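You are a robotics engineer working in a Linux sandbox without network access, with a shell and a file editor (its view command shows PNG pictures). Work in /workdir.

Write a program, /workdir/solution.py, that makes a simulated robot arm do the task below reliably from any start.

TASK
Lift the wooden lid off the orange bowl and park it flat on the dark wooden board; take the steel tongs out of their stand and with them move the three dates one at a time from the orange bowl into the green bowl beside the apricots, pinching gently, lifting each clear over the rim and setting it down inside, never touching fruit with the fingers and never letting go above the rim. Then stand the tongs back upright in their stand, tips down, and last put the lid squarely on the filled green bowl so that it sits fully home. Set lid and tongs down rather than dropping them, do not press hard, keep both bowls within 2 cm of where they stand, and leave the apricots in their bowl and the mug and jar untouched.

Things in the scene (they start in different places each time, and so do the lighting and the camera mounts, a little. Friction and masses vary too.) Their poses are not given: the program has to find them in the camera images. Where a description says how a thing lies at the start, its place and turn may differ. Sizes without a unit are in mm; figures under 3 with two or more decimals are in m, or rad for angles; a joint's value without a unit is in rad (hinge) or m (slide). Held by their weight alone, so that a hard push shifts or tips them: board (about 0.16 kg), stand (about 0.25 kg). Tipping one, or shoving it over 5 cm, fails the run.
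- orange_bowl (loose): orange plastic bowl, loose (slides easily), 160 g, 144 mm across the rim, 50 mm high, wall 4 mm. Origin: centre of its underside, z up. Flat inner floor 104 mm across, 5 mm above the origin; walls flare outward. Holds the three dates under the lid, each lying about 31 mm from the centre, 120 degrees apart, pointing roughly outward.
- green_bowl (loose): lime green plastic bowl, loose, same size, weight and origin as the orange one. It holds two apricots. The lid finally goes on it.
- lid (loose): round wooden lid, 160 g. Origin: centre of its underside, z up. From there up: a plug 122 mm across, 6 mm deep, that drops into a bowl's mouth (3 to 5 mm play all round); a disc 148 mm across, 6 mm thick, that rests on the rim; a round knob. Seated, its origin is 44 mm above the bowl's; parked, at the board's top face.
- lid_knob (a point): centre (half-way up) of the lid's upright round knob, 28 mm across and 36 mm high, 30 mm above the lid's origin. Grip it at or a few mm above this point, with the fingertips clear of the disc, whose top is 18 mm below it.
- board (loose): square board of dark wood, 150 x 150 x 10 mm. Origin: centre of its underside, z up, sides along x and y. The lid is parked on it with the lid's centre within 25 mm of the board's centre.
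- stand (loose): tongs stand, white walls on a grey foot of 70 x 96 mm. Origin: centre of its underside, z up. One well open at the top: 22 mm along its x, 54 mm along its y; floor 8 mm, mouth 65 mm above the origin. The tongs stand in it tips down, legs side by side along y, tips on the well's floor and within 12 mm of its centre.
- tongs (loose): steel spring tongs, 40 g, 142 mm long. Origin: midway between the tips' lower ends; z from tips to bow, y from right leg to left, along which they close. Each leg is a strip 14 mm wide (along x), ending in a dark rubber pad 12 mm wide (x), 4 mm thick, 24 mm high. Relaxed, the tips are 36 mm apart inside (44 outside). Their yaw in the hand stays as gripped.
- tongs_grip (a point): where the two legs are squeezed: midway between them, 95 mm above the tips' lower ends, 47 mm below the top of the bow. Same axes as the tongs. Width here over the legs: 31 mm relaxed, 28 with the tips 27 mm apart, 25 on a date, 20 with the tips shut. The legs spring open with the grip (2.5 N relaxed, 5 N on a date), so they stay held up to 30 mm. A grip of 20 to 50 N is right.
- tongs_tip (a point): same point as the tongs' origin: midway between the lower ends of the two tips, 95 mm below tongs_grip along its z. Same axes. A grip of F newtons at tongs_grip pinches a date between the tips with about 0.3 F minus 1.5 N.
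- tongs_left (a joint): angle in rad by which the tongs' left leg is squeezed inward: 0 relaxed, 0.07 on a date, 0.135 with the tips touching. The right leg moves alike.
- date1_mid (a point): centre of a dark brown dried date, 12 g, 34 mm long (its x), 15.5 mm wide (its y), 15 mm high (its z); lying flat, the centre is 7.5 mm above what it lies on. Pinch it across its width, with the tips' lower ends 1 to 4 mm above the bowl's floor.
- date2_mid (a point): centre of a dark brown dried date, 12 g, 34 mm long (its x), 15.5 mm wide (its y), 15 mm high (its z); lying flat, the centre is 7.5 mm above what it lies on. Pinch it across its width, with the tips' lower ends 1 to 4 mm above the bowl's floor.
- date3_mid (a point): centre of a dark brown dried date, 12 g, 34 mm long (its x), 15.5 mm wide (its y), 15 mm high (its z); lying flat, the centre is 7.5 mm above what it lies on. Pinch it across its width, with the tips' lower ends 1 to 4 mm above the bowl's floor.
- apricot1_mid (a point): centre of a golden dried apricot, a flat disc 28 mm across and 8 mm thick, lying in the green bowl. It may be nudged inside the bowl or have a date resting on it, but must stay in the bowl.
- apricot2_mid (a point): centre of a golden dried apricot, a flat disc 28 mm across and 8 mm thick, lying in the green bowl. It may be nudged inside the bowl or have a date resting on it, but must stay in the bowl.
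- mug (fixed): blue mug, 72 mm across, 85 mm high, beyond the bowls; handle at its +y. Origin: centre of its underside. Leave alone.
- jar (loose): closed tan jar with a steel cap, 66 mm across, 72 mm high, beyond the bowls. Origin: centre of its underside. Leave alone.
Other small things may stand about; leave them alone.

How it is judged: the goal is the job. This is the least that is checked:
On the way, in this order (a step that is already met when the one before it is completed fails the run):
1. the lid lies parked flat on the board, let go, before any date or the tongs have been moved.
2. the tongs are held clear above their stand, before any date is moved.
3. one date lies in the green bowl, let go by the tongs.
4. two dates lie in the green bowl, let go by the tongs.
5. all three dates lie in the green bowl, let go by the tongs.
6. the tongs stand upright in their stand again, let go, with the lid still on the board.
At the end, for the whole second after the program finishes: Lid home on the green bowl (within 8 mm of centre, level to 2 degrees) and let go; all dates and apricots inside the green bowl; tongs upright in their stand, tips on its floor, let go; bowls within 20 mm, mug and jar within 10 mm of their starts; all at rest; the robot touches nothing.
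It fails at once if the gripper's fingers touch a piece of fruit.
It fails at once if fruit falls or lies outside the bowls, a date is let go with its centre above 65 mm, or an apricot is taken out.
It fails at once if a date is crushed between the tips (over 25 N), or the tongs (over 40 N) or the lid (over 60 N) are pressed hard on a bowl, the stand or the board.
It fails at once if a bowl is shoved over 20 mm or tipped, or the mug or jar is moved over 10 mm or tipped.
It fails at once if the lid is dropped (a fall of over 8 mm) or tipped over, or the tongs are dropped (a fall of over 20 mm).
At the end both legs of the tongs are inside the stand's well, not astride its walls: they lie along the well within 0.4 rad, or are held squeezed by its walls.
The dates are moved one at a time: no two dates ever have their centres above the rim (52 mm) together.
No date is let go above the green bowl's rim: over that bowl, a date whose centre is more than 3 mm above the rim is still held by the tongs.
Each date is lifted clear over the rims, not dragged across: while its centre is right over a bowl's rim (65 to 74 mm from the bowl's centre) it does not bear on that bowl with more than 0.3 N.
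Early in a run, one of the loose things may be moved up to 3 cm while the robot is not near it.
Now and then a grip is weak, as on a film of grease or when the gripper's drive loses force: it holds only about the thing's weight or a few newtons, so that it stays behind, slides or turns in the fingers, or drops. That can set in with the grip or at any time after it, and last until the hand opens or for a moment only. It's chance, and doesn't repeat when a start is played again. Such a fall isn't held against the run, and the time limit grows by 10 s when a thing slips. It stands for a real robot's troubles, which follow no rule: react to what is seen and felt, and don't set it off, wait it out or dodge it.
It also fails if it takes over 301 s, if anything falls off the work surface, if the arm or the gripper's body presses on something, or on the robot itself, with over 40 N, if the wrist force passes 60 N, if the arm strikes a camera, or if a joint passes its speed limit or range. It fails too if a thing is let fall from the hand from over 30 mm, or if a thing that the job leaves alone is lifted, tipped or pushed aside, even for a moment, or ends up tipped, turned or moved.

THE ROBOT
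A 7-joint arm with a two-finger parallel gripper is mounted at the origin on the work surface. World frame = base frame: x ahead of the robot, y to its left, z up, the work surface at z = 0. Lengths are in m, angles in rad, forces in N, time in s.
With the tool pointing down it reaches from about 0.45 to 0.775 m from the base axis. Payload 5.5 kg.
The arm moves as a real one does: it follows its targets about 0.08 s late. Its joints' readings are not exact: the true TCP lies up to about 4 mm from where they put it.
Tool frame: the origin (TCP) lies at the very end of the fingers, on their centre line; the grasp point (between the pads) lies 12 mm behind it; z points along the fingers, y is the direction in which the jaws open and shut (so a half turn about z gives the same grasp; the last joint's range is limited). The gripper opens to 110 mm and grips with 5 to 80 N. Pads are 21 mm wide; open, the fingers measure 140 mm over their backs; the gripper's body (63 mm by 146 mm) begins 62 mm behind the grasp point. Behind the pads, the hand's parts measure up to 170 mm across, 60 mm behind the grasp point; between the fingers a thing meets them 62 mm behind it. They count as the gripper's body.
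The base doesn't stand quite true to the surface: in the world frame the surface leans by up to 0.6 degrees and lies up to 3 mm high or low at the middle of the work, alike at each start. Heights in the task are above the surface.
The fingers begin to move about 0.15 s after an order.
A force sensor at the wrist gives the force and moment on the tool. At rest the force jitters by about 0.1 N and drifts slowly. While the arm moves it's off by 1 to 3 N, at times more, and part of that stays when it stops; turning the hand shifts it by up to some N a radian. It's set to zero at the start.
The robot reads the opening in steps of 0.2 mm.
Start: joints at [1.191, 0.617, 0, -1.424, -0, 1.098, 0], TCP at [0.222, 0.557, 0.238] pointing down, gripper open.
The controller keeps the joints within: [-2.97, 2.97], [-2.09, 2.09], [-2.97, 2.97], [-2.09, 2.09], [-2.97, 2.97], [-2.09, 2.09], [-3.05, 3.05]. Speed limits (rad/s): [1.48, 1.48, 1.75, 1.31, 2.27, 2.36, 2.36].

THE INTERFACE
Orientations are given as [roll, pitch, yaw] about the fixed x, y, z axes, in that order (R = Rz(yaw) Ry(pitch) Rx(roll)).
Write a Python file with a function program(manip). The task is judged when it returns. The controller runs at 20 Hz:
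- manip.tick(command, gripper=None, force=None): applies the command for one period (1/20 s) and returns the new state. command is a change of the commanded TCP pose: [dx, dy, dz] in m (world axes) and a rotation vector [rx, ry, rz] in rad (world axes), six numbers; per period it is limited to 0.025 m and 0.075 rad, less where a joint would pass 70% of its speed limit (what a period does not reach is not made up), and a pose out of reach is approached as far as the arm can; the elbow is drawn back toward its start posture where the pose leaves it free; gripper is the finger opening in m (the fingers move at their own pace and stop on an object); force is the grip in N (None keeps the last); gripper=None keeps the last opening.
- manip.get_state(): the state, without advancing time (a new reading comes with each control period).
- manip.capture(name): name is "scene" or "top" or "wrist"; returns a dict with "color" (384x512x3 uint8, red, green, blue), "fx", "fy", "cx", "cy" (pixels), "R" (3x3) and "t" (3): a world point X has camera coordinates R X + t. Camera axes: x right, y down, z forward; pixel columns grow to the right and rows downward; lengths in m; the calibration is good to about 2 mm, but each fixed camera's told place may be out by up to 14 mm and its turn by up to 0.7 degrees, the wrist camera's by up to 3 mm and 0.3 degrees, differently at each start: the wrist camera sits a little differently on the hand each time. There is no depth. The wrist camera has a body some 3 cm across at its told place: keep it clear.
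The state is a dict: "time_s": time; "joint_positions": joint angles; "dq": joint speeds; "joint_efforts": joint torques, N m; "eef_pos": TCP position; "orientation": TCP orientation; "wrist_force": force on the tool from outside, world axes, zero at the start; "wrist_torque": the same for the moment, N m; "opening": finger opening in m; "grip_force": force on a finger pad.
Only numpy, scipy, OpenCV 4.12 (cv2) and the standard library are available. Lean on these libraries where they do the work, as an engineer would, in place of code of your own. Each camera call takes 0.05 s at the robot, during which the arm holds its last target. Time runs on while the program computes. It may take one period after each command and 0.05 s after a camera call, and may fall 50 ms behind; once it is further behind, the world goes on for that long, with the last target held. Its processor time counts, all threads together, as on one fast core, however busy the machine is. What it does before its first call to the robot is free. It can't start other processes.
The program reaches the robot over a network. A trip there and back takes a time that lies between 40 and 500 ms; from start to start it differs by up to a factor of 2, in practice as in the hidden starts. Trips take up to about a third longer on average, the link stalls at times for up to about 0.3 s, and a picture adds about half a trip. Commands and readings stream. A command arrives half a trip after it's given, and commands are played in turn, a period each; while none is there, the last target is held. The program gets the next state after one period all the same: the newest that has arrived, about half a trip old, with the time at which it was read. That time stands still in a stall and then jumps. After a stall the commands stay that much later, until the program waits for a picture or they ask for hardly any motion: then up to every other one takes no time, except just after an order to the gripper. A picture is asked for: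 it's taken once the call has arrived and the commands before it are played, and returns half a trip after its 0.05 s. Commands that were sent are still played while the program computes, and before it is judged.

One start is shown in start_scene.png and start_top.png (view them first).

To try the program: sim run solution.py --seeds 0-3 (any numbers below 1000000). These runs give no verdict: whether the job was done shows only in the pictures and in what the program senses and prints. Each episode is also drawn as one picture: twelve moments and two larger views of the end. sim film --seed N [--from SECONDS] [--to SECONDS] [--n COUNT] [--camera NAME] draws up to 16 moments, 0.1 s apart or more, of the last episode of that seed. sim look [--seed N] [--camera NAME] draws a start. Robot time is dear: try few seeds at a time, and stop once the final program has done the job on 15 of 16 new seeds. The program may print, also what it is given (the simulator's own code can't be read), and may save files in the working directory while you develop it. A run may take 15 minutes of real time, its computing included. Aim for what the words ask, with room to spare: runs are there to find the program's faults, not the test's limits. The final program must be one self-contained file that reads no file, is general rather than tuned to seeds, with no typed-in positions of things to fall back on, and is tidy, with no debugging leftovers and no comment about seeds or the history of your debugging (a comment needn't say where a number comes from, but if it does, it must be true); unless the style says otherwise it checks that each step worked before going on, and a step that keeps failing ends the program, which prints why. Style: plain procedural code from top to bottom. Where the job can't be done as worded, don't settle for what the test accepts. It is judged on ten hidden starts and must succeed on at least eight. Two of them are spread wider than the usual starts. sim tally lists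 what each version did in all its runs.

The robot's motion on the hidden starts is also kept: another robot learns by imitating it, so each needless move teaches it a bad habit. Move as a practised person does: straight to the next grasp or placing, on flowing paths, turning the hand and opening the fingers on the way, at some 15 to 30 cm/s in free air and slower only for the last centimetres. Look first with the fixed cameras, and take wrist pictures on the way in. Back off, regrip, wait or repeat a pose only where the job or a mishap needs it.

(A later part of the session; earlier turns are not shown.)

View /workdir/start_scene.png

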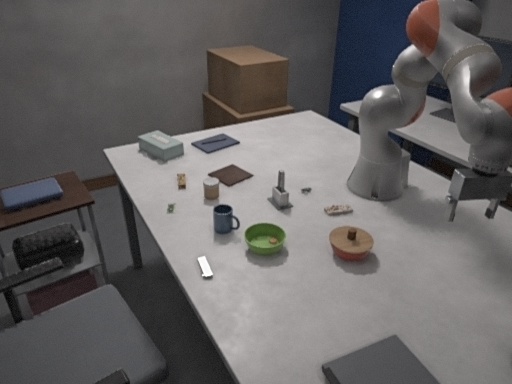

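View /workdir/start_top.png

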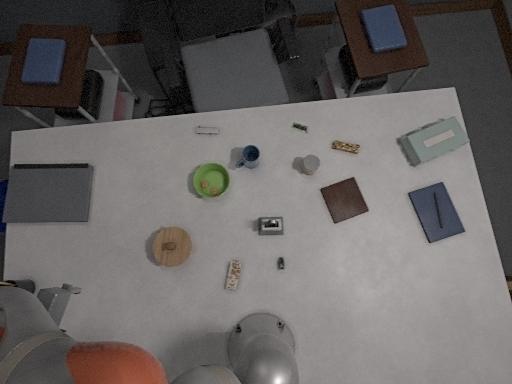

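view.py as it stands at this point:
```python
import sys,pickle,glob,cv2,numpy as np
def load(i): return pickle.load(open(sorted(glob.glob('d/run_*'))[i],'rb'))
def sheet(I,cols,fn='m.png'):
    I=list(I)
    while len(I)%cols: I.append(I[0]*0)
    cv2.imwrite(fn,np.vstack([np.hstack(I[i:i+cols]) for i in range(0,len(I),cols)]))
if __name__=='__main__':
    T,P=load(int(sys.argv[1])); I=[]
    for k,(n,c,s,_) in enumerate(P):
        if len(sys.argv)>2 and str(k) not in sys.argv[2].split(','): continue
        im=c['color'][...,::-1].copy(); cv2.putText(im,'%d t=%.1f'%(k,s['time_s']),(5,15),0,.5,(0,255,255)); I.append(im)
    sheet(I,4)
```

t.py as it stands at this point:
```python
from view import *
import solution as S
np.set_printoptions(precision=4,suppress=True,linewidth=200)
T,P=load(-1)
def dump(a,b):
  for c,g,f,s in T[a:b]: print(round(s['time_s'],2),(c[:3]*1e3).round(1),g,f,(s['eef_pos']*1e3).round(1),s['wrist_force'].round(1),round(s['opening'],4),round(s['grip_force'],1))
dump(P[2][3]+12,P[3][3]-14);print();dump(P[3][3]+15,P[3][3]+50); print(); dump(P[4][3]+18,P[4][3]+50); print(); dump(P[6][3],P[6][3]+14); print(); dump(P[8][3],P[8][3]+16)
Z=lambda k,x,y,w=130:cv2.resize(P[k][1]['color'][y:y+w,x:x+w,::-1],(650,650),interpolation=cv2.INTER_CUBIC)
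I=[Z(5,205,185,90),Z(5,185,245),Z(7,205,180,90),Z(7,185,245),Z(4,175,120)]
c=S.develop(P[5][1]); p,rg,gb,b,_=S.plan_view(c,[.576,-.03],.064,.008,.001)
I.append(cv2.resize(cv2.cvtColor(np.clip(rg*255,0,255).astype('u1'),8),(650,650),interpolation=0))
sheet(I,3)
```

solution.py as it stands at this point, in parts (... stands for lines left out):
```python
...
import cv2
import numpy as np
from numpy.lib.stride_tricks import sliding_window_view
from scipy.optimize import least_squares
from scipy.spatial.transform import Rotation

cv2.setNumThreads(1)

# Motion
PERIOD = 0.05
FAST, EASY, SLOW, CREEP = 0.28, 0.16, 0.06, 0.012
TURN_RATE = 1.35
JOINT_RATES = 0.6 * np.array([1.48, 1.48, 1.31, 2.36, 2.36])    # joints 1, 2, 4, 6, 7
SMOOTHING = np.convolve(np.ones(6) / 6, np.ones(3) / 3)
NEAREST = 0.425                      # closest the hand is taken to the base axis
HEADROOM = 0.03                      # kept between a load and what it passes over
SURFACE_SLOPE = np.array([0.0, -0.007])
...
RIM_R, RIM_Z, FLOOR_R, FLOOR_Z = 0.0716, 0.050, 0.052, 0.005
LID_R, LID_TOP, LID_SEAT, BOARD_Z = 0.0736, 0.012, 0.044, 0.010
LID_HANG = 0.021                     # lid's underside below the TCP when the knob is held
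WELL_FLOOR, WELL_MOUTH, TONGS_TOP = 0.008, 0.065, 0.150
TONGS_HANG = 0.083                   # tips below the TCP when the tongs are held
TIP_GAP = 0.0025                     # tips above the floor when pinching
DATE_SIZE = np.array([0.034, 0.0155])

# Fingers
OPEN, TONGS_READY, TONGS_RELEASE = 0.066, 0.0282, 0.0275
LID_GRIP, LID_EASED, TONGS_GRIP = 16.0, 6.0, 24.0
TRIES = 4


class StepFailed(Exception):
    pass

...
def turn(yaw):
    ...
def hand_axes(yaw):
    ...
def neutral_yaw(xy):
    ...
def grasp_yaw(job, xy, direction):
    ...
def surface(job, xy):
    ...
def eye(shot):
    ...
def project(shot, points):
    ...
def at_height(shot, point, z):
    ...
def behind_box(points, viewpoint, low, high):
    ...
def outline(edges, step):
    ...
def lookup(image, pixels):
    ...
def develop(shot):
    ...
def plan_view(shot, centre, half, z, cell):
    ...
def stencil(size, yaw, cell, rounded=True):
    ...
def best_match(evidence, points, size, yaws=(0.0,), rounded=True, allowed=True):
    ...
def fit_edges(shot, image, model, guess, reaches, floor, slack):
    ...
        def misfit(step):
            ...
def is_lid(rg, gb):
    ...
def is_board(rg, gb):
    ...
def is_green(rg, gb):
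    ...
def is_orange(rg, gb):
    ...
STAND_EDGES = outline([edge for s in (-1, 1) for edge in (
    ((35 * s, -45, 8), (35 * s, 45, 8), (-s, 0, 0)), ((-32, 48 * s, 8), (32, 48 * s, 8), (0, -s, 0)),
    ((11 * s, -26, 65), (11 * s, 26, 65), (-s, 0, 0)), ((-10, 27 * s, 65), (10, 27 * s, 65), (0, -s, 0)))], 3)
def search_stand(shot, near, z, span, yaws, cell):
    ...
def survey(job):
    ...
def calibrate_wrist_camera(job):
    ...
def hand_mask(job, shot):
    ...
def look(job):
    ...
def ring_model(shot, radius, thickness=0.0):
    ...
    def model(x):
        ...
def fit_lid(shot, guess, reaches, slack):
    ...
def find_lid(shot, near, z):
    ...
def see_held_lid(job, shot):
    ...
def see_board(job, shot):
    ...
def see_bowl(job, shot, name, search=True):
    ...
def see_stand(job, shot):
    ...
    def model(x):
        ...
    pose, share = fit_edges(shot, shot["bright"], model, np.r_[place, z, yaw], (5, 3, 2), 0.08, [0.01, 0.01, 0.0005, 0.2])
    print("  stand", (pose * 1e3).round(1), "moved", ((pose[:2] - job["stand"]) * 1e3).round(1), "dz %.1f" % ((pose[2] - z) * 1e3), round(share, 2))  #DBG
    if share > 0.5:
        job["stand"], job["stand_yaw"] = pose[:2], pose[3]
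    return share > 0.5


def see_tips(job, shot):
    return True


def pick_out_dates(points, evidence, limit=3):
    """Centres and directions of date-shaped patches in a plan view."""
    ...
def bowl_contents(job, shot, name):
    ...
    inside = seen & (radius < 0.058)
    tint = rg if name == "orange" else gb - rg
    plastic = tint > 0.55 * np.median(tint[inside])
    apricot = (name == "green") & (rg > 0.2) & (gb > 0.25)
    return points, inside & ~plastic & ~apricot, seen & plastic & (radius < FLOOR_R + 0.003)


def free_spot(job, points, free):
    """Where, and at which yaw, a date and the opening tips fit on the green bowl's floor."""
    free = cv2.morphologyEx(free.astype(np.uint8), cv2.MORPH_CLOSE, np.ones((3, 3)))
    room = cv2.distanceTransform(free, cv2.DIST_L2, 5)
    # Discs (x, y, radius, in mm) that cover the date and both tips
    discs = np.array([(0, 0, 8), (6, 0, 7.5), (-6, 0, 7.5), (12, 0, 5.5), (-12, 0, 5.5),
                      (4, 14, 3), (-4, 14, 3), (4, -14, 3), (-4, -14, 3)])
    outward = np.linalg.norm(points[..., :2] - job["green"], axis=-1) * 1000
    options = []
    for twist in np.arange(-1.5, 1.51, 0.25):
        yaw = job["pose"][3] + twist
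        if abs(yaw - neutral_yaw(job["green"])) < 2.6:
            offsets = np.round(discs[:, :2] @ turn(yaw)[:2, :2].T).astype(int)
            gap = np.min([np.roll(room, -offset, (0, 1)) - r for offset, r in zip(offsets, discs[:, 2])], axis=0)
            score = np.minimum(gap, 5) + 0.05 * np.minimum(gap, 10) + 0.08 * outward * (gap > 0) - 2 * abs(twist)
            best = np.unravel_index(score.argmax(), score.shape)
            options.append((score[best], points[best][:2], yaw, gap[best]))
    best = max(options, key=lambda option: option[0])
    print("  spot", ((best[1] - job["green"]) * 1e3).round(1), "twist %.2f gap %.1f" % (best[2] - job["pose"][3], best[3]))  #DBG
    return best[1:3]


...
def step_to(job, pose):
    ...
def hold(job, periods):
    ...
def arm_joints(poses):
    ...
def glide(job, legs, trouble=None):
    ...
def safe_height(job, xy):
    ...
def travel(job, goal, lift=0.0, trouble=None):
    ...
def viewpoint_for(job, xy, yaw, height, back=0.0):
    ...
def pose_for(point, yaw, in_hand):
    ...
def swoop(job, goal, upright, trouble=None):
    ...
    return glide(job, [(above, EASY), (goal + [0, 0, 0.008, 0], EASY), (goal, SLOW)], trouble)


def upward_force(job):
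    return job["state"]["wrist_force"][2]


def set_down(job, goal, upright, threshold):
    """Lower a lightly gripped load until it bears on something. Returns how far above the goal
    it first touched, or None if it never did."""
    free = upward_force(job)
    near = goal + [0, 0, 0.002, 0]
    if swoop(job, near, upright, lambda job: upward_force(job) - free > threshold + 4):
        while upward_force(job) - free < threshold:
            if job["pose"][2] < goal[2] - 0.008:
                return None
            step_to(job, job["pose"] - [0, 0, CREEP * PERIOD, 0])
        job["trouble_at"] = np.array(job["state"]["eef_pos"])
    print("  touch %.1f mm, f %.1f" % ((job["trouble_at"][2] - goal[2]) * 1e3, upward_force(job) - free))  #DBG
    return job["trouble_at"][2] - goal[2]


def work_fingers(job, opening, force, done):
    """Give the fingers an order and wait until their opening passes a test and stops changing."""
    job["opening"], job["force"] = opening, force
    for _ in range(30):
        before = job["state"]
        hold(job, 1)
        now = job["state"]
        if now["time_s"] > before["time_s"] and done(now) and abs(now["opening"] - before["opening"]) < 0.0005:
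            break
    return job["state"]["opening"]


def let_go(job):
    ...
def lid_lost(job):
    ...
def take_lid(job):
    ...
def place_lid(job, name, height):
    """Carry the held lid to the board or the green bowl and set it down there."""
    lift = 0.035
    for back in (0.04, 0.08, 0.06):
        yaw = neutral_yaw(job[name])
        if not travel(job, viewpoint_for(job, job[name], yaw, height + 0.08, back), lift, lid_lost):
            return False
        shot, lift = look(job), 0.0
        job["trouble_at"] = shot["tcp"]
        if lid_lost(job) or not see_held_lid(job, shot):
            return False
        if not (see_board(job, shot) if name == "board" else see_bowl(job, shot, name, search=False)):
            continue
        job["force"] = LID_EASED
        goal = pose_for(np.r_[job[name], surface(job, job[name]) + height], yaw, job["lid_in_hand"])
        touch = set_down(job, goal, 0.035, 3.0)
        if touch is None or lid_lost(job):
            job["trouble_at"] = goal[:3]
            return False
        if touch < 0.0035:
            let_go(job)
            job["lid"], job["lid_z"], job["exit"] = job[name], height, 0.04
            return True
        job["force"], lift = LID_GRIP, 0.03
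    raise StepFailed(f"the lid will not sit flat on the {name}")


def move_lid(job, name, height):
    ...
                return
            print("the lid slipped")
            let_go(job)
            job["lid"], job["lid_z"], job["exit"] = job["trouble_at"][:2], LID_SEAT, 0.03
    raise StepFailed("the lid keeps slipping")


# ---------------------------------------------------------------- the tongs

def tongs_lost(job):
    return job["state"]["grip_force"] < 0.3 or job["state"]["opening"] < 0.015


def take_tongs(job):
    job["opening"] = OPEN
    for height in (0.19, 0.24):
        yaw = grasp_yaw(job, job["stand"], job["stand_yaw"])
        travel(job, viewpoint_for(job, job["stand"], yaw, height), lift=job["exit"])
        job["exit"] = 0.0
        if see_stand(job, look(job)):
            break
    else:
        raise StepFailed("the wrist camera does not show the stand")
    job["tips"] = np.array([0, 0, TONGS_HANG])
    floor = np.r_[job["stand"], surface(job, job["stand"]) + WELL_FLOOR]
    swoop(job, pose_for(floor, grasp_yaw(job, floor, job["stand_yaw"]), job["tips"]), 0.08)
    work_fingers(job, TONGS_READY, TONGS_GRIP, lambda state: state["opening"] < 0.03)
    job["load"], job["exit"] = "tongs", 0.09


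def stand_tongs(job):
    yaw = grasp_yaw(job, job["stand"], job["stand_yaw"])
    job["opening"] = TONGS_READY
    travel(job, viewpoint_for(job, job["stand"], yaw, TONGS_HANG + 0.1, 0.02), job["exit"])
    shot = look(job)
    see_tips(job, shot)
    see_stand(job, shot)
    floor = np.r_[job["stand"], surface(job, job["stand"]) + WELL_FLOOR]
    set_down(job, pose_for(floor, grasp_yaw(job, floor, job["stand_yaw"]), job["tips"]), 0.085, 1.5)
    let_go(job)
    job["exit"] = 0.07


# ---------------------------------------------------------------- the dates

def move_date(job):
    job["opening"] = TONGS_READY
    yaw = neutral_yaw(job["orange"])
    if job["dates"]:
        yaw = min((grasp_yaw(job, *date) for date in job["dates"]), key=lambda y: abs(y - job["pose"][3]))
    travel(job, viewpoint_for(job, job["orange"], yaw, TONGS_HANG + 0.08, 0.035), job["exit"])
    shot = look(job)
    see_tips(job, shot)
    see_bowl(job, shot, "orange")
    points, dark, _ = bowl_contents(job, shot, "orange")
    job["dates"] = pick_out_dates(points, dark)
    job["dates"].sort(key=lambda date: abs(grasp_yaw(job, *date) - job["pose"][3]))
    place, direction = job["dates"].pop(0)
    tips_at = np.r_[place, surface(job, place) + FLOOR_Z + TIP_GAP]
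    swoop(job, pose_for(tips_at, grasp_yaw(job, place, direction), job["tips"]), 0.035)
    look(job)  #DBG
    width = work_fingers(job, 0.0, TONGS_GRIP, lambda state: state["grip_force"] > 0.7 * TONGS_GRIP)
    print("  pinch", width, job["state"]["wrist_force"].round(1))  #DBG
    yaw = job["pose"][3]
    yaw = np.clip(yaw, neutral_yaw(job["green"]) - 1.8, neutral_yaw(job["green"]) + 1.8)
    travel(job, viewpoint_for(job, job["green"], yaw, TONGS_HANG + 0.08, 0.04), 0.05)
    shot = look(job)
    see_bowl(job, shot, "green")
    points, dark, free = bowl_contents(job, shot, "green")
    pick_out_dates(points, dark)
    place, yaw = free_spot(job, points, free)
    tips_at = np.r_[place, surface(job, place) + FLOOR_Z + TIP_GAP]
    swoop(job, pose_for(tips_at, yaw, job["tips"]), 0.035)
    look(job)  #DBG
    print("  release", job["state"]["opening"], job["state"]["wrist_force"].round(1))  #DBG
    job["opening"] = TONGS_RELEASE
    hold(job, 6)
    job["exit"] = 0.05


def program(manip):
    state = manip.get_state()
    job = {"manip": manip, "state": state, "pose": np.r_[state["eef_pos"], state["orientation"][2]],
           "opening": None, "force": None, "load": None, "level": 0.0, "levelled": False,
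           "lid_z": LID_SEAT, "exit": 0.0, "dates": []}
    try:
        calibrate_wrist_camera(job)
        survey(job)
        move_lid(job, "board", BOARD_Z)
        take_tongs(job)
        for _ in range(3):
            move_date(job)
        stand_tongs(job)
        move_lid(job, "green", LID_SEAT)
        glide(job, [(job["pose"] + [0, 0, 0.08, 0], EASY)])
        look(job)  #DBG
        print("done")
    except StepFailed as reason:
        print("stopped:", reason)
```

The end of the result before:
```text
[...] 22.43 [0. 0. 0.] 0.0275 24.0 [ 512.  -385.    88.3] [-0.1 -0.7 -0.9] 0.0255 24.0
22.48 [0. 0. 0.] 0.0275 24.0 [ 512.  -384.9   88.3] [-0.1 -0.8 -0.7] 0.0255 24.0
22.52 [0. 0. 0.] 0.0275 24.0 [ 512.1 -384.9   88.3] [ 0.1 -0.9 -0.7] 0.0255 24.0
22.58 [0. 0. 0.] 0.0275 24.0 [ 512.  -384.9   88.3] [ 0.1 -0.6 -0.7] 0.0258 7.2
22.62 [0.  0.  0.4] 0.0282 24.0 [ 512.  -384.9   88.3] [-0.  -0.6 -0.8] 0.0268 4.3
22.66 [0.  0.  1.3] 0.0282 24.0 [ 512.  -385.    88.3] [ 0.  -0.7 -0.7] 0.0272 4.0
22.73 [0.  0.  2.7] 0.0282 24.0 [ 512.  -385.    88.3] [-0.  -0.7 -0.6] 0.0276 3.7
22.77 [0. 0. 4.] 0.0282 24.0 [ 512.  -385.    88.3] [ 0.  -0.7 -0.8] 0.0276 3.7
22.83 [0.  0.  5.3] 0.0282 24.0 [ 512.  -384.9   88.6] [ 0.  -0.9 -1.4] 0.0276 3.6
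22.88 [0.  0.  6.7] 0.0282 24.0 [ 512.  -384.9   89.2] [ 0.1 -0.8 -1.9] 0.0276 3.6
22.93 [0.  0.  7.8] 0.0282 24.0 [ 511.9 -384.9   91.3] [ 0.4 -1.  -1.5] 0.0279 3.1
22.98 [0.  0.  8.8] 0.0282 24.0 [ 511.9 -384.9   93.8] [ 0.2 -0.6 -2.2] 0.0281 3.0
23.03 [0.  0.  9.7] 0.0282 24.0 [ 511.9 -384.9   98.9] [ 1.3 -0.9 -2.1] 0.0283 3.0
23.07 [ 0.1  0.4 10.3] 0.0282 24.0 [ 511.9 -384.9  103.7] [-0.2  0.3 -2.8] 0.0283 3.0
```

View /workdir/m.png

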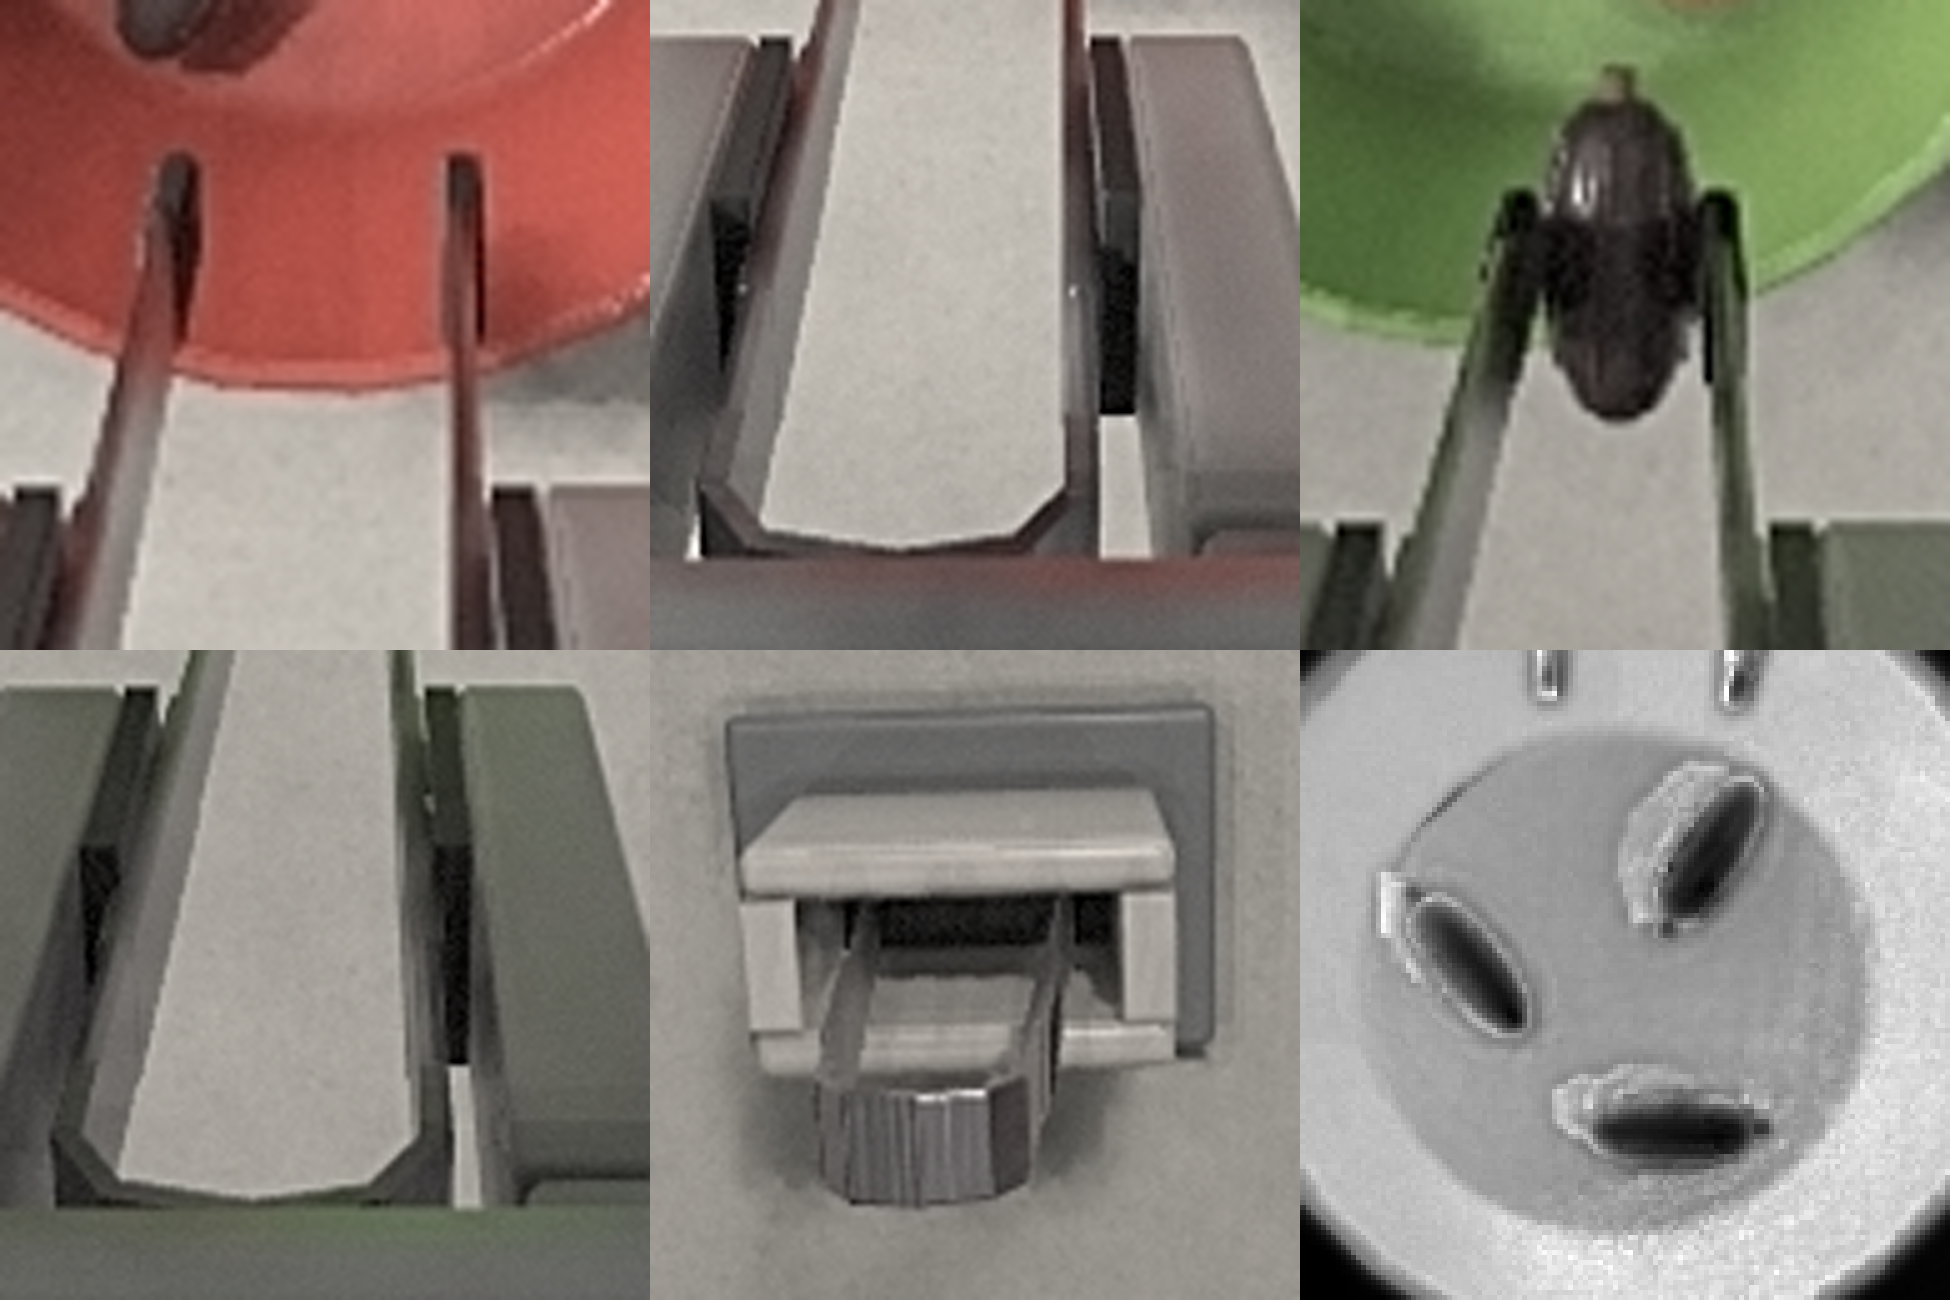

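```bash
cd /workdir; cat >> view.py <<'E'
def shot_of(p):
    import solution as S
    c=p[1]; job=dict(c['job']); job['state']=p[2]; shot=S.develop({k:v for k,v in c.items() if k not in('job','by')})
    shot["t"] = shot["t"] + job["mount_error"]; shot["axes"] = shot["R"].T @ job["mount_R"]; shot["tcp"] = shot["R"].T @ (job["mount_t"] - shot["t"]); shot["hand"] = S.hand_mask(job, shot)
    return job,shot
E
cat > t.py <<'E'
from view import *
import solution as S
np.set_printoptions(precision=2,suppress=True,linewidth=200)
T,P=load(-1); I=[]
for k in (5,7,13):
    job,sh=shot_of(P[k])
    a,b=np.meshgrid(np.arange(-25,25,.1),np.arange(-25,25,.1),indexing='ij')
    for Q in (np.dstack([a,b,0*a+83]),np.dstack([0*a-7,b,-a-45])):
        im=S.lookup(sh['color'][...,::-1].copy(),S.project(sh,sh['tcp']+Q/1000@sh['axes'].T))
        im[::50,::3]=255;im[::3,::50]=255;im[250,:]=(0,255,255);im[:,250]=(0,255,255);I.append(im)
sheet(I[::2]+I[1::2],3)
job,sh=shot_of(P[11]); p,rg,gb,b,_=S.plan_view(sh,job['green'],.064,.0106,.001)
for q in ((.5133,-.3845),(.545,-.4088),(.4935,-.4265),(.525,-.44),(.54,-.39)):
    m=np.linalg.norm(p[...,:2]-q,axis=-1)<.005; print(rg[m].mean(),gb[m].mean(),b[m].mean())
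E
python3 t.py
```

View /workdir/m.png

```text
0.058089856 0.0069971113 4.468825
0.3355472 0.2255114 4.90191
0.33069053 0.23034224 4.937836
-0.21826506 0.42845413 5.060494
-0.17944206 0.3851987 4.5623016
```

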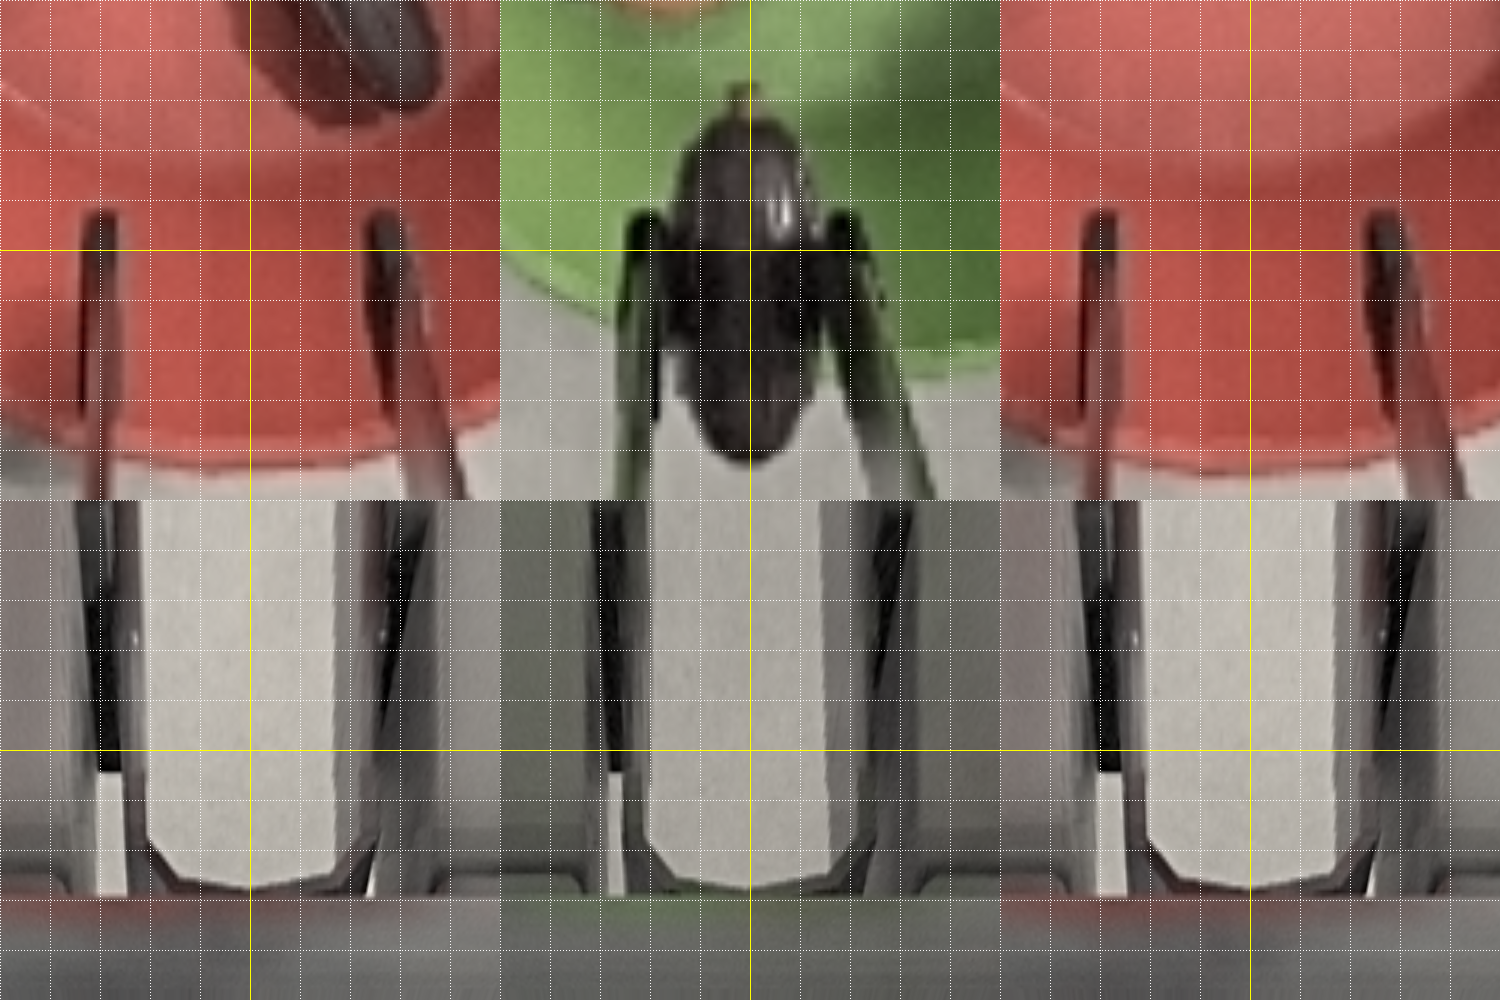

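```bash
cd /workdir; python3 - <<'E'
s=open('solution.py').read()
def cut(a,b,new):
    global s
    i=s.index(a); j=s.index(b,i); s=s[:i]+new+s[j:]
cut("def see_tips","def free_spot",'''def see_tongs(job, shot):
    """Update where the tips are in the hand. The tips alone cannot tell a slide from a pivot;
    the bow, which shows between the fingers, can."""
    def brightness(x, y, z):
        local = np.stack(np.broadcast_arrays(x, y, z), axis=-1).reshape(len(x), -1, 3) / 1000
        pixels = project(shot, shot["tcp"] + local @ shot["axes"].T)
        return lookup(shot["bright"], pixels).reshape(np.broadcast(x, y, z).shape)

    # Lengths here are in mm, in the hand's frame.
    drops = np.arange(-4, 36, 0.25)[:, None]
    y = np.linspace(-9, 8, 18)
    z = np.interp(np.abs(y), (0, 7, 10), (-58.7, -57.7, -54.2)) + drops
    edge = np.tanh(3 * (brightness(0 * z - 7, y, z + 0.6) - brightness(0 * z - 7, y, z - 0.6))).mean(1)
    bow = drops[edge.argmax(), 0]

    hang = job["tips"][2] * 1000
    half = np.clip(9.8 + 1.6 * (job["state"]["opening"] * 1000 - 25.5) * 41 / max(124 - hang, 15), 2, 20)
    x, y = (axis[..., None] for axis in np.meshgrid(np.arange(-30, 25, 0.5), np.arange(-6, 6.1, 0.5), indexing="ij"))
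    contrasts = []
    for side in (-1, 1):
        at = y + side * half
        pad = brightness(x + [-3.5, -2.5, -1.5, -0.5], at, hang).mean(-1)
        beyond = brightness(x + [-6.5, -7.5], at, hang).mean(-1)
        beside = brightness(x + [-3, -1], at + side * 4, hang).mean(-1)
        contrasts.append(np.minimum(beyond, beside) - pad)
    score = np.minimum(*contrasts) + 0.5 * np.add(*contrasts)
    i, j = np.unravel_index(score.argmax(), score.shape)
    print("  tongs bow %.1f (%.2f) tips %.1f %.1f (%.2f) open %.1f" % (bow, edge.max(), x[i, j, 0], y[i, j, 0], score[i, j], job["state"]["opening"] * 1e3))  #DBG
    if score[i, j] < 0.25:
        return
    tips, viewpoint = np.array([x[i, j, 0], y[i, j, 0], hang]), (eye(shot) - shot["tcp"]) @ shot["axes"] * 1000
    ray = (tips - viewpoint) / (tips - viewpoint)[2]
    slide = (bow - 0.5 * (tips + ray * (TONGS_HANG * 1000 - hang))[0]) / (1 + 0.5 * ray[0])
    change = TONGS_HANG * 1000 + slide - hang
    if edge.max() > 0.4 and abs(change) > 2.5:
        tips, job["tongs_shifted"] = tips + ray * change, True
    job["tips"] = tips / 1000


def pick_out_dates(shot, points, evidence):
    """Centres and directions of date-shaped patches in a plan view, refined on their outlines."""
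    angles = np.linspace(0, 2 * np.pi, 40, endpoint=False)
    circle = np.c_[np.cos(angles), np.sin(angles), 0 * angles]
    semi = np.r_[DATE_SIZE / 2, 0]
    darkness = -np.log(shot["image"].max(-1))

    def model(x):
        axes = turn(x[2]).T
        return (circle * semi @ axes + [x[0], x[1], points[0, 0, 2]], circle @ turn(np.pi / 2).T * semi @ axes,
                circle @ axes, True)

    dates, evidence = [], evidence.astype(np.float32)
    for _ in range(3):
        score, place, yaw = best_match(evidence, points, 0.85 * DATE_SIZE, np.arange(0, np.pi, np.pi / 12))
        if score < 0.55:
            break
        pose, share = fit_edges(shot, darkness, model, np.r_[place[:2], yaw], (3, 2), 0.08, [0.002, 0.002, 0.2])
        evidence[np.linalg.norm(((points - place) @ turn(yaw))[..., :2] / (semi[:2] + 0.002), axis=-1) < 1] = 0
        dates.append((pose[:2], pose[2]))
        print("    date", (pose * 1e3).round(1), ((pose - np.r_[place[:2], yaw]) * 1e3).round(1), round(score, 2), round(share, 2))  #DBG
    return dates


def bowl_contents(job, shot, name):
    """The dates in a bowl, and a plan view of its floor with the cells that are free of fruit."""
    points, rg, gb, bright, seen = plan_view(shot, job[name], 0.064, surface(job, job[name]) + FLOOR_Z + 0.0075, 0.001)
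    radius = np.linalg.norm(points[..., :2] - job[name], axis=-1)
    inside = seen & (radius < 0.058)
    tint = rg if name == "orange" else gb - rg
    plastic = tint > 0.7 * np.median(tint[inside & (radius < FLOOR_R)])
    apricot = (name == "green") & (rg + gb > 0.38) & (rg > 0.1)
    apricot = cv2.dilate(cv2.morphologyEx(apricot.astype(np.uint8), cv2.MORPH_OPEN, np.ones((7, 7))), np.ones((7, 7))) > 0
    dates = pick_out_dates(shot, points, inside & ~plastic & ~apricot)
    return dates, points, seen & plastic & (radius < FLOOR_R + 0.003)


''')
cut("def set_down","def work_fingers",'''def set_down(job, goal, upright, threshold, grip):
    """Lower a load until it bears on something, the grip eased so that it gives way instead of
    pressing hard. Returns how far above the goal it touched, or None if it never did."""
    free = upward_force(job)

    def bumped(job):
        if job["pose"][2] < goal[2] + 0.04:
            job["force"] = grip
        return upward_force(job) - free > threshold + 3

    if swoop(job, goal + [0, 0, 0.001, 0], upright, bumped):
        while upward_force(job) - free < threshold:
            if job["pose"][2] < goal[2] - 0.012:
                return None
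            step_to(job, job["pose"] - [0, 0, CREEP * PERIOD, 0])
        job["trouble_at"] = np.array(job["state"]["eef_pos"])
    print("  touch %.1f mm, f %.1f" % ((job["trouble_at"][2] - goal[2]) * 1e3, upward_force(job) - free))  #DBG
    return job["trouble_at"][2] - goal[2]


''')
s=s.replace('''        job["force"] = LID_EASED\n''','').replace("set_down(job, goal, 0.035, 3.0)","set_down(job, goal, 0.035, 3.0, LID_EASED)")
s=s.replace("OPEN, TONGS_READY, TONGS_RELEASE = 0.066, 0.0282, 0.0275","OPEN, ON_DATE, TIPS_APART = 0.066, 0.0255, 0.0288")
s=s.replace("LID_GRIP, LID_EASED, TONGS_GRIP = 16.0, 6.0, 24.0","LID_GRIP, LID_EASED, TONGS_GRIP, TONGS_EASED = 20.0, 6.0, 24.0, 14.0")
s=s.replace("FAST, EASY, SLOW, CREEP = 0.28, 0.16, 0.06, 0.012","FAST, EASY, SLOW, CREEP = 0.28, 0.16, 0.06, 0.008")
i=s.index("# ---------------------------------------------------------------- the tongs")
s=s[:i]+'''# ---------------------------------------------------------------- the tongs

def tongs_lost(job):
    return job["state"]["grip_force"] < 0.3 or job["state"]["opening"] < 0.015


def part_tips(job):
    """Ease the fingers open until the tips stand apart; less so if the tongs have slid down."""
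    leverage = np.clip(1 - (job["tips"][2] - TONGS_HANG) / 0.041, 0.3, 1)
    job["opening"], job["force"] = ON_DATE + (TIPS_APART - ON_DATE) * leverage, TONGS_GRIP


def take_tongs(job):
    job["opening"] = OPEN
    for height in (0.19, 0.24):
        yaw = grasp_yaw(job, job["stand"], job["stand_yaw"])
        travel(job, viewpoint_for(job, job["stand"], yaw, height), lift=job["exit"])
        job["exit"] = 0.0
        if see_stand(job, look(job)):
            break
    else:
        raise StepFailed("the wrist camera does not show the stand")
    job["tips"], job["tongs_shifted"] = np.array([0, 0, TONGS_HANG]), False
    floor = np.r_[job["stand"], surface(job, job["stand"]) + WELL_FLOOR]
    swoop(job, pose_for(floor, grasp_yaw(job, floor, job["stand_yaw"]), job["tips"]), 0.08)
    work_fingers(job, TIPS_APART, TONGS_GRIP, lambda state: state["opening"] < 0.03)
    job["load"], job["exit"] = "tongs", 0.09


def carry_tongs(job, goal, trouble=tongs_lost):
    lift, job["exit"] = job["exit"], 0.0
    if not travel(job, goal, lift, trouble):
        print("TROUBLE", job["state"])  #DBG
        look(job); job["manip"].capture("scene"); hold(job, 10); look(job); job["manip"].capture("top")  #DBG
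        raise StepFailed("slip")


def stand_tongs(job):
    yaw = grasp_yaw(job, job["stand"], job["stand_yaw"])
    carry_tongs(job, viewpoint_for(job, job["stand"], yaw, job["tips"][2] + 0.1, 0.025))
    shot = look(job)
    see_tongs(job, shot)
    see_stand(job, shot)
    floor = np.r_[job["stand"], surface(job, job["stand"]) + WELL_FLOOR]
    set_down(job, pose_for(floor, grasp_yaw(job, floor, job["stand_yaw"]), job["tips"]), 0.085, 1.5, TONGS_EASED)
    let_go(job)
    job["exit"] = 0.07


# ---------------------------------------------------------------- the dates

def date_lost(job):
    return abs(job["state"]["opening"] - ON_DATE) > 0.002


def move_date(job):
    yaw = neutral_yaw(job["orange"])
    if job["dates"]:
        yaw = min((grasp_yaw(job, *date) for date in job["dates"]), key=lambda y: abs(y - job["pose"][3]))
    carry_tongs(job, viewpoint_for(job, job["orange"], yaw, job["tips"][2] + 0.08, 0.035))
    shot = look(job)
    see_tongs(job, shot)
    see_bowl(job, shot, "orange")
    job["dates"], _, _ = bowl_contents(job, shot, "orange")
    if not job["dates"]:
        raise StepFailed("no date")
    job["dates"].sort(key=lambda date: abs(grasp_yaw(job, *date) - job["pose"][3]))
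    place, direction = job["dates"].pop(0)
    tips_at = np.r_[place, surface(job, place) + FLOOR_Z + TIP_GAP]
    swoop(job, pose_for(tips_at, grasp_yaw(job, place, direction), job["tips"]), 0.035)
    width = work_fingers(job, 0.0, TONGS_GRIP, lambda state: state["grip_force"] > 0.7 * TONGS_GRIP)
    print("  pinch", width, job["state"]["wrist_force"].round(1))  #DBG
    yaw = np.clip(job["pose"][3], neutral_yaw(job["green"]) - 1.8, neutral_yaw(job["green"]) + 1.8)
    job["exit"] = 0.05
    carry_tongs(job, viewpoint_for(job, job["green"], yaw, job["tips"][2] + 0.08, 0.04), date_lost)
    shot = look(job)
    see_tongs(job, shot)
    see_bowl(job, shot, "green")
    _, points, free = bowl_contents(job, shot, "green")
    place, yaw = free_spot(job, points, free)
    tips_at = np.r_[place, surface(job, place) + FLOOR_Z + TIP_GAP]
    set_down(job, pose_for(tips_at, yaw, job["tips"]), 0.035, 1.5, TONGS_EASED)
    part_tips(job)
    hold(job, 6)
    job["exit"] = 0.05


'''+s[s.index("def program"):]
open('solution.py','w').write(s)
E
cat > t.py <<'E'
from view import *
import solution as S,time
np.set_printoptions(precision=2,suppress=True,linewidth=200)
T,P=load(-1); I=[]
for k in (5,7,9,11,13):
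    job,sh=shot_of(P[k]); t=time.time(); S.see_tongs(job,sh); n='orange' if k%4==1 else 'green'; t1=time.time(); S.see_bowl(job,sh,n);t2=time.time(); d,p,f=S.bowl_contents(job,sh,n); print(t1-t,t2-t1,time.time()-t2)
E
python3 t.py
```

```text
  tongs bow -0.2 (0.98) tips 2.0 -2.0 (1.47) open 28.3
  bowl orange [576.6 -30.4  44.5] moved [-0.3  0.6] dz -0.9 1.0
    date [ 606.8  -20.6 1579.5] [-0.9 -2.3  8.7] 1.0 0.7
    date [ 551.   -12.8 2585.2] [ -1.6  -0.4 -32.8] 0.96 0.88
    date [574.2 -59.7 656.9] [  -0.5   -0.4 -128.5] 0.84 1.0
0.0059490203857421875 0.027560710906982422 0.28655242919921875
  tongs bow 0.0 (0.96) tips 0.5 -1.0 (2.86) open 25.5
  bowl green [ 525.  -417.    47.5] moved [ 3.5 16. ] dz -0.6 1.0
0.0057909488677978516 0.021075010299682617 0.09649300575256348
  tongs bow -0.5 (0.61) tips 0.5 0.0 (1.60) open 28.3
  bowl orange [577.  -30.   44.1] moved [0.4 0.3] dz -1.3 0.99
    date [ 607.3  -20.2 1537.5] [ -0.7  -1.2 -33.3] 1.0 0.55
    date [574.6 -59.4 662.3] [  -0.4   -0.4 -123.1] 0.85 0.98
0.006136178970336914 0.019969701766967773 0.29677796363830566
  tongs bow -0.2 (0.98) tips 0.5 -1.0 (2.14) open 25.5
  bowl green [ 525.2 -416.8   47.4] moved [0.1 0.1] dz -0.7 1.0
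    date [ 511.1 -385.  2604.2] [ -2.1  -1.2 -13.8] 1.0 0.92
0.006097555160522461 0.02304553985595703 0.20485877990722656
  tongs bow -0.2 (0.98) tips 2.0 -1.5 (1.53) open 28.3
  bowl orange [576.7 -29.6  45.1] moved [-0.3  0.4] dz -0.3 1.0
    date [574.2 -58.9 664. ] [  -0.5   -0.3 -121.4] 0.84 1.0
0.006851911544799805 0.020225048065185547 0.19824004173278809
```

```bash
cd /workdir; python3 - <<'E'
s=open('solution.py').read()
s=s.replace("dates = pick_out_dates(shot, points, inside & ~plastic & ~apricot)","dates = pick_out_dates(shot, points[::2, ::2], (inside & ~plastic & ~apricot)[::2, ::2])")
s=s.replace('''        pad = brightness(x + [-3.5, -2.5, -1.5, -0.5], at, hang).mean(-1)
        beyond = brightness(x + [-6.5, -7.5], at, hang).mean(-1)
        beside = brightness(x + [-3, -1], at + side * 4, hang).mean(-1)
        contrasts.append(np.minimum(beyond, beside) - pad)''','''        end = (brightness(x - 6, at + [-0.7, 0.7], hang) - brightness(x - 4, at + [-0.7, 0.7], hang)).mean(-1)
        back = (brightness(x + [-3, -1], at + side * 2.8, hang) - brightness(x + [-3, -1], at + side * 0.8, hang)).mean(-1)
        contrasts.append(np.minimum(end, back) + 0.5 * (end + back))''')
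open('solution.py','w').write(s)
E
cat >> view.py <<'E'
def crop(sh,centre,pts,w=130,z=4):
    import solution as S
    c=S.project(sh,centre)-w/2
    im=cv2.warpAffine(sh['color'][...,::-1].copy(),np.array([[z,0,-c[0]*z],[0,z,-c[1]*z]],float),(w*z,w*z),flags=cv2.INTER_CUBIC)
    for p in (S.project(sh,np.array(pts).reshape(-1,3))-c)*z: cv2.circle(im,tuple(np.round(p).astype(int)),1,(0,255,255),-1)
    return im
def bowlview(job,sh,n):
    import solution as S
    S.see_tongs(job,sh); S.see_bowl(job,sh,n); d,p,f=S.bowl_contents(job,sh,n); z=p[0,0,2]
    a=np.linspace(0,6.28,24); pts=[np.c_[.017*np.cos(a),.00775*np.sin(a),0*a]@S.turn(y).T+np.r_[c,z] for c,y in d]
    h=(9.8+1.6*(job['state']['opening']*1e3-25.5))/1e3
    pts.append(sh['tcp']+(job['tips']+np.array([[-.005,h,0],[-.005,-h,0]]))@sh['axes'].T)
    return crop(sh,np.r_[job[n],z]+sh['axes'][:,0]*.025,np.vstack(pts),160,3)
E
cat > t.py <<'E'
from view import *
import solution as S,time
np.set_printoptions(precision=2,suppress=True,linewidth=200)
T,P=load(-1); I=[]
for k in (5,7,9,11,13):
    job,sh=shot_of(P[k]); t=time.time(); I.append(bowlview(job,sh,'orange' if k%4==1 else 'green'));print(time.time()-t)
sheet(I,3)
E
python3 t.py
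```

View /workdir/m.png

```text
  tongs bow -0.2 (0.98) tips 1.0 -1.0 (1.93) open 28.3
  bowl orange [576.6 -30.4  44.5] moved [-0.3  0.6] dz -0.9 1.0
    date [ 606.5  -20.8 1595.8] [-0.1 -2.4 25. ] 0.95 0.85
    date [ 551.   -12.8 2585.2] [ -1.6  -0.4 -32.8] 0.94 0.88
    date [574.2 -59.7 655.7] [ -0.5  -1.3 132.1] 0.84 0.98
0.33660340309143066
  tongs bow 0.0 (0.96) tips 1.0 -0.5 (5.44) open 25.5
  bowl green [ 525.  -417.    47.5] moved [ 3.5 16. ] dz -0.6 1.0
0.1438605785369873
  tongs bow -0.5 (0.61) tips 1.5 -0.5 (3.24) open 28.3
  bowl orange [577.  -30.   44.1] moved [0.4 0.3] dz -1.3 0.99
    date [ 607.9  -20.1 1481.9] [ -1.1  -0.1 -88.9] 0.96 0.6
    date [574.6 -59.4 665.2] [  -0.4   -1.4 -120.2] 0.84 0.95
0.2951314449310303
  tongs bow -0.2 (0.98) tips 1.0 -0.5 (3.98) open 25.5
  bowl green [ 525.2 -416.8   47.4] moved [0.1 0.1] dz -0.7 1.0
    date [ 511.1 -385.  2602.6] [ -2.1  -0.2 -15.4] 0.99 0.9
0.21583962440490723
  tongs bow -0.2 (0.98) tips 1.0 -0.5 (2.08) open 28.3
  bowl orange [576.7 -29.6  45.1] moved [-0.3  0.4] dz -0.3 1.0
    date [574.2 -58.9 663.1] [  -0.5   -1.3 -122.3] 0.79 0.98
0.2162303924560547
```

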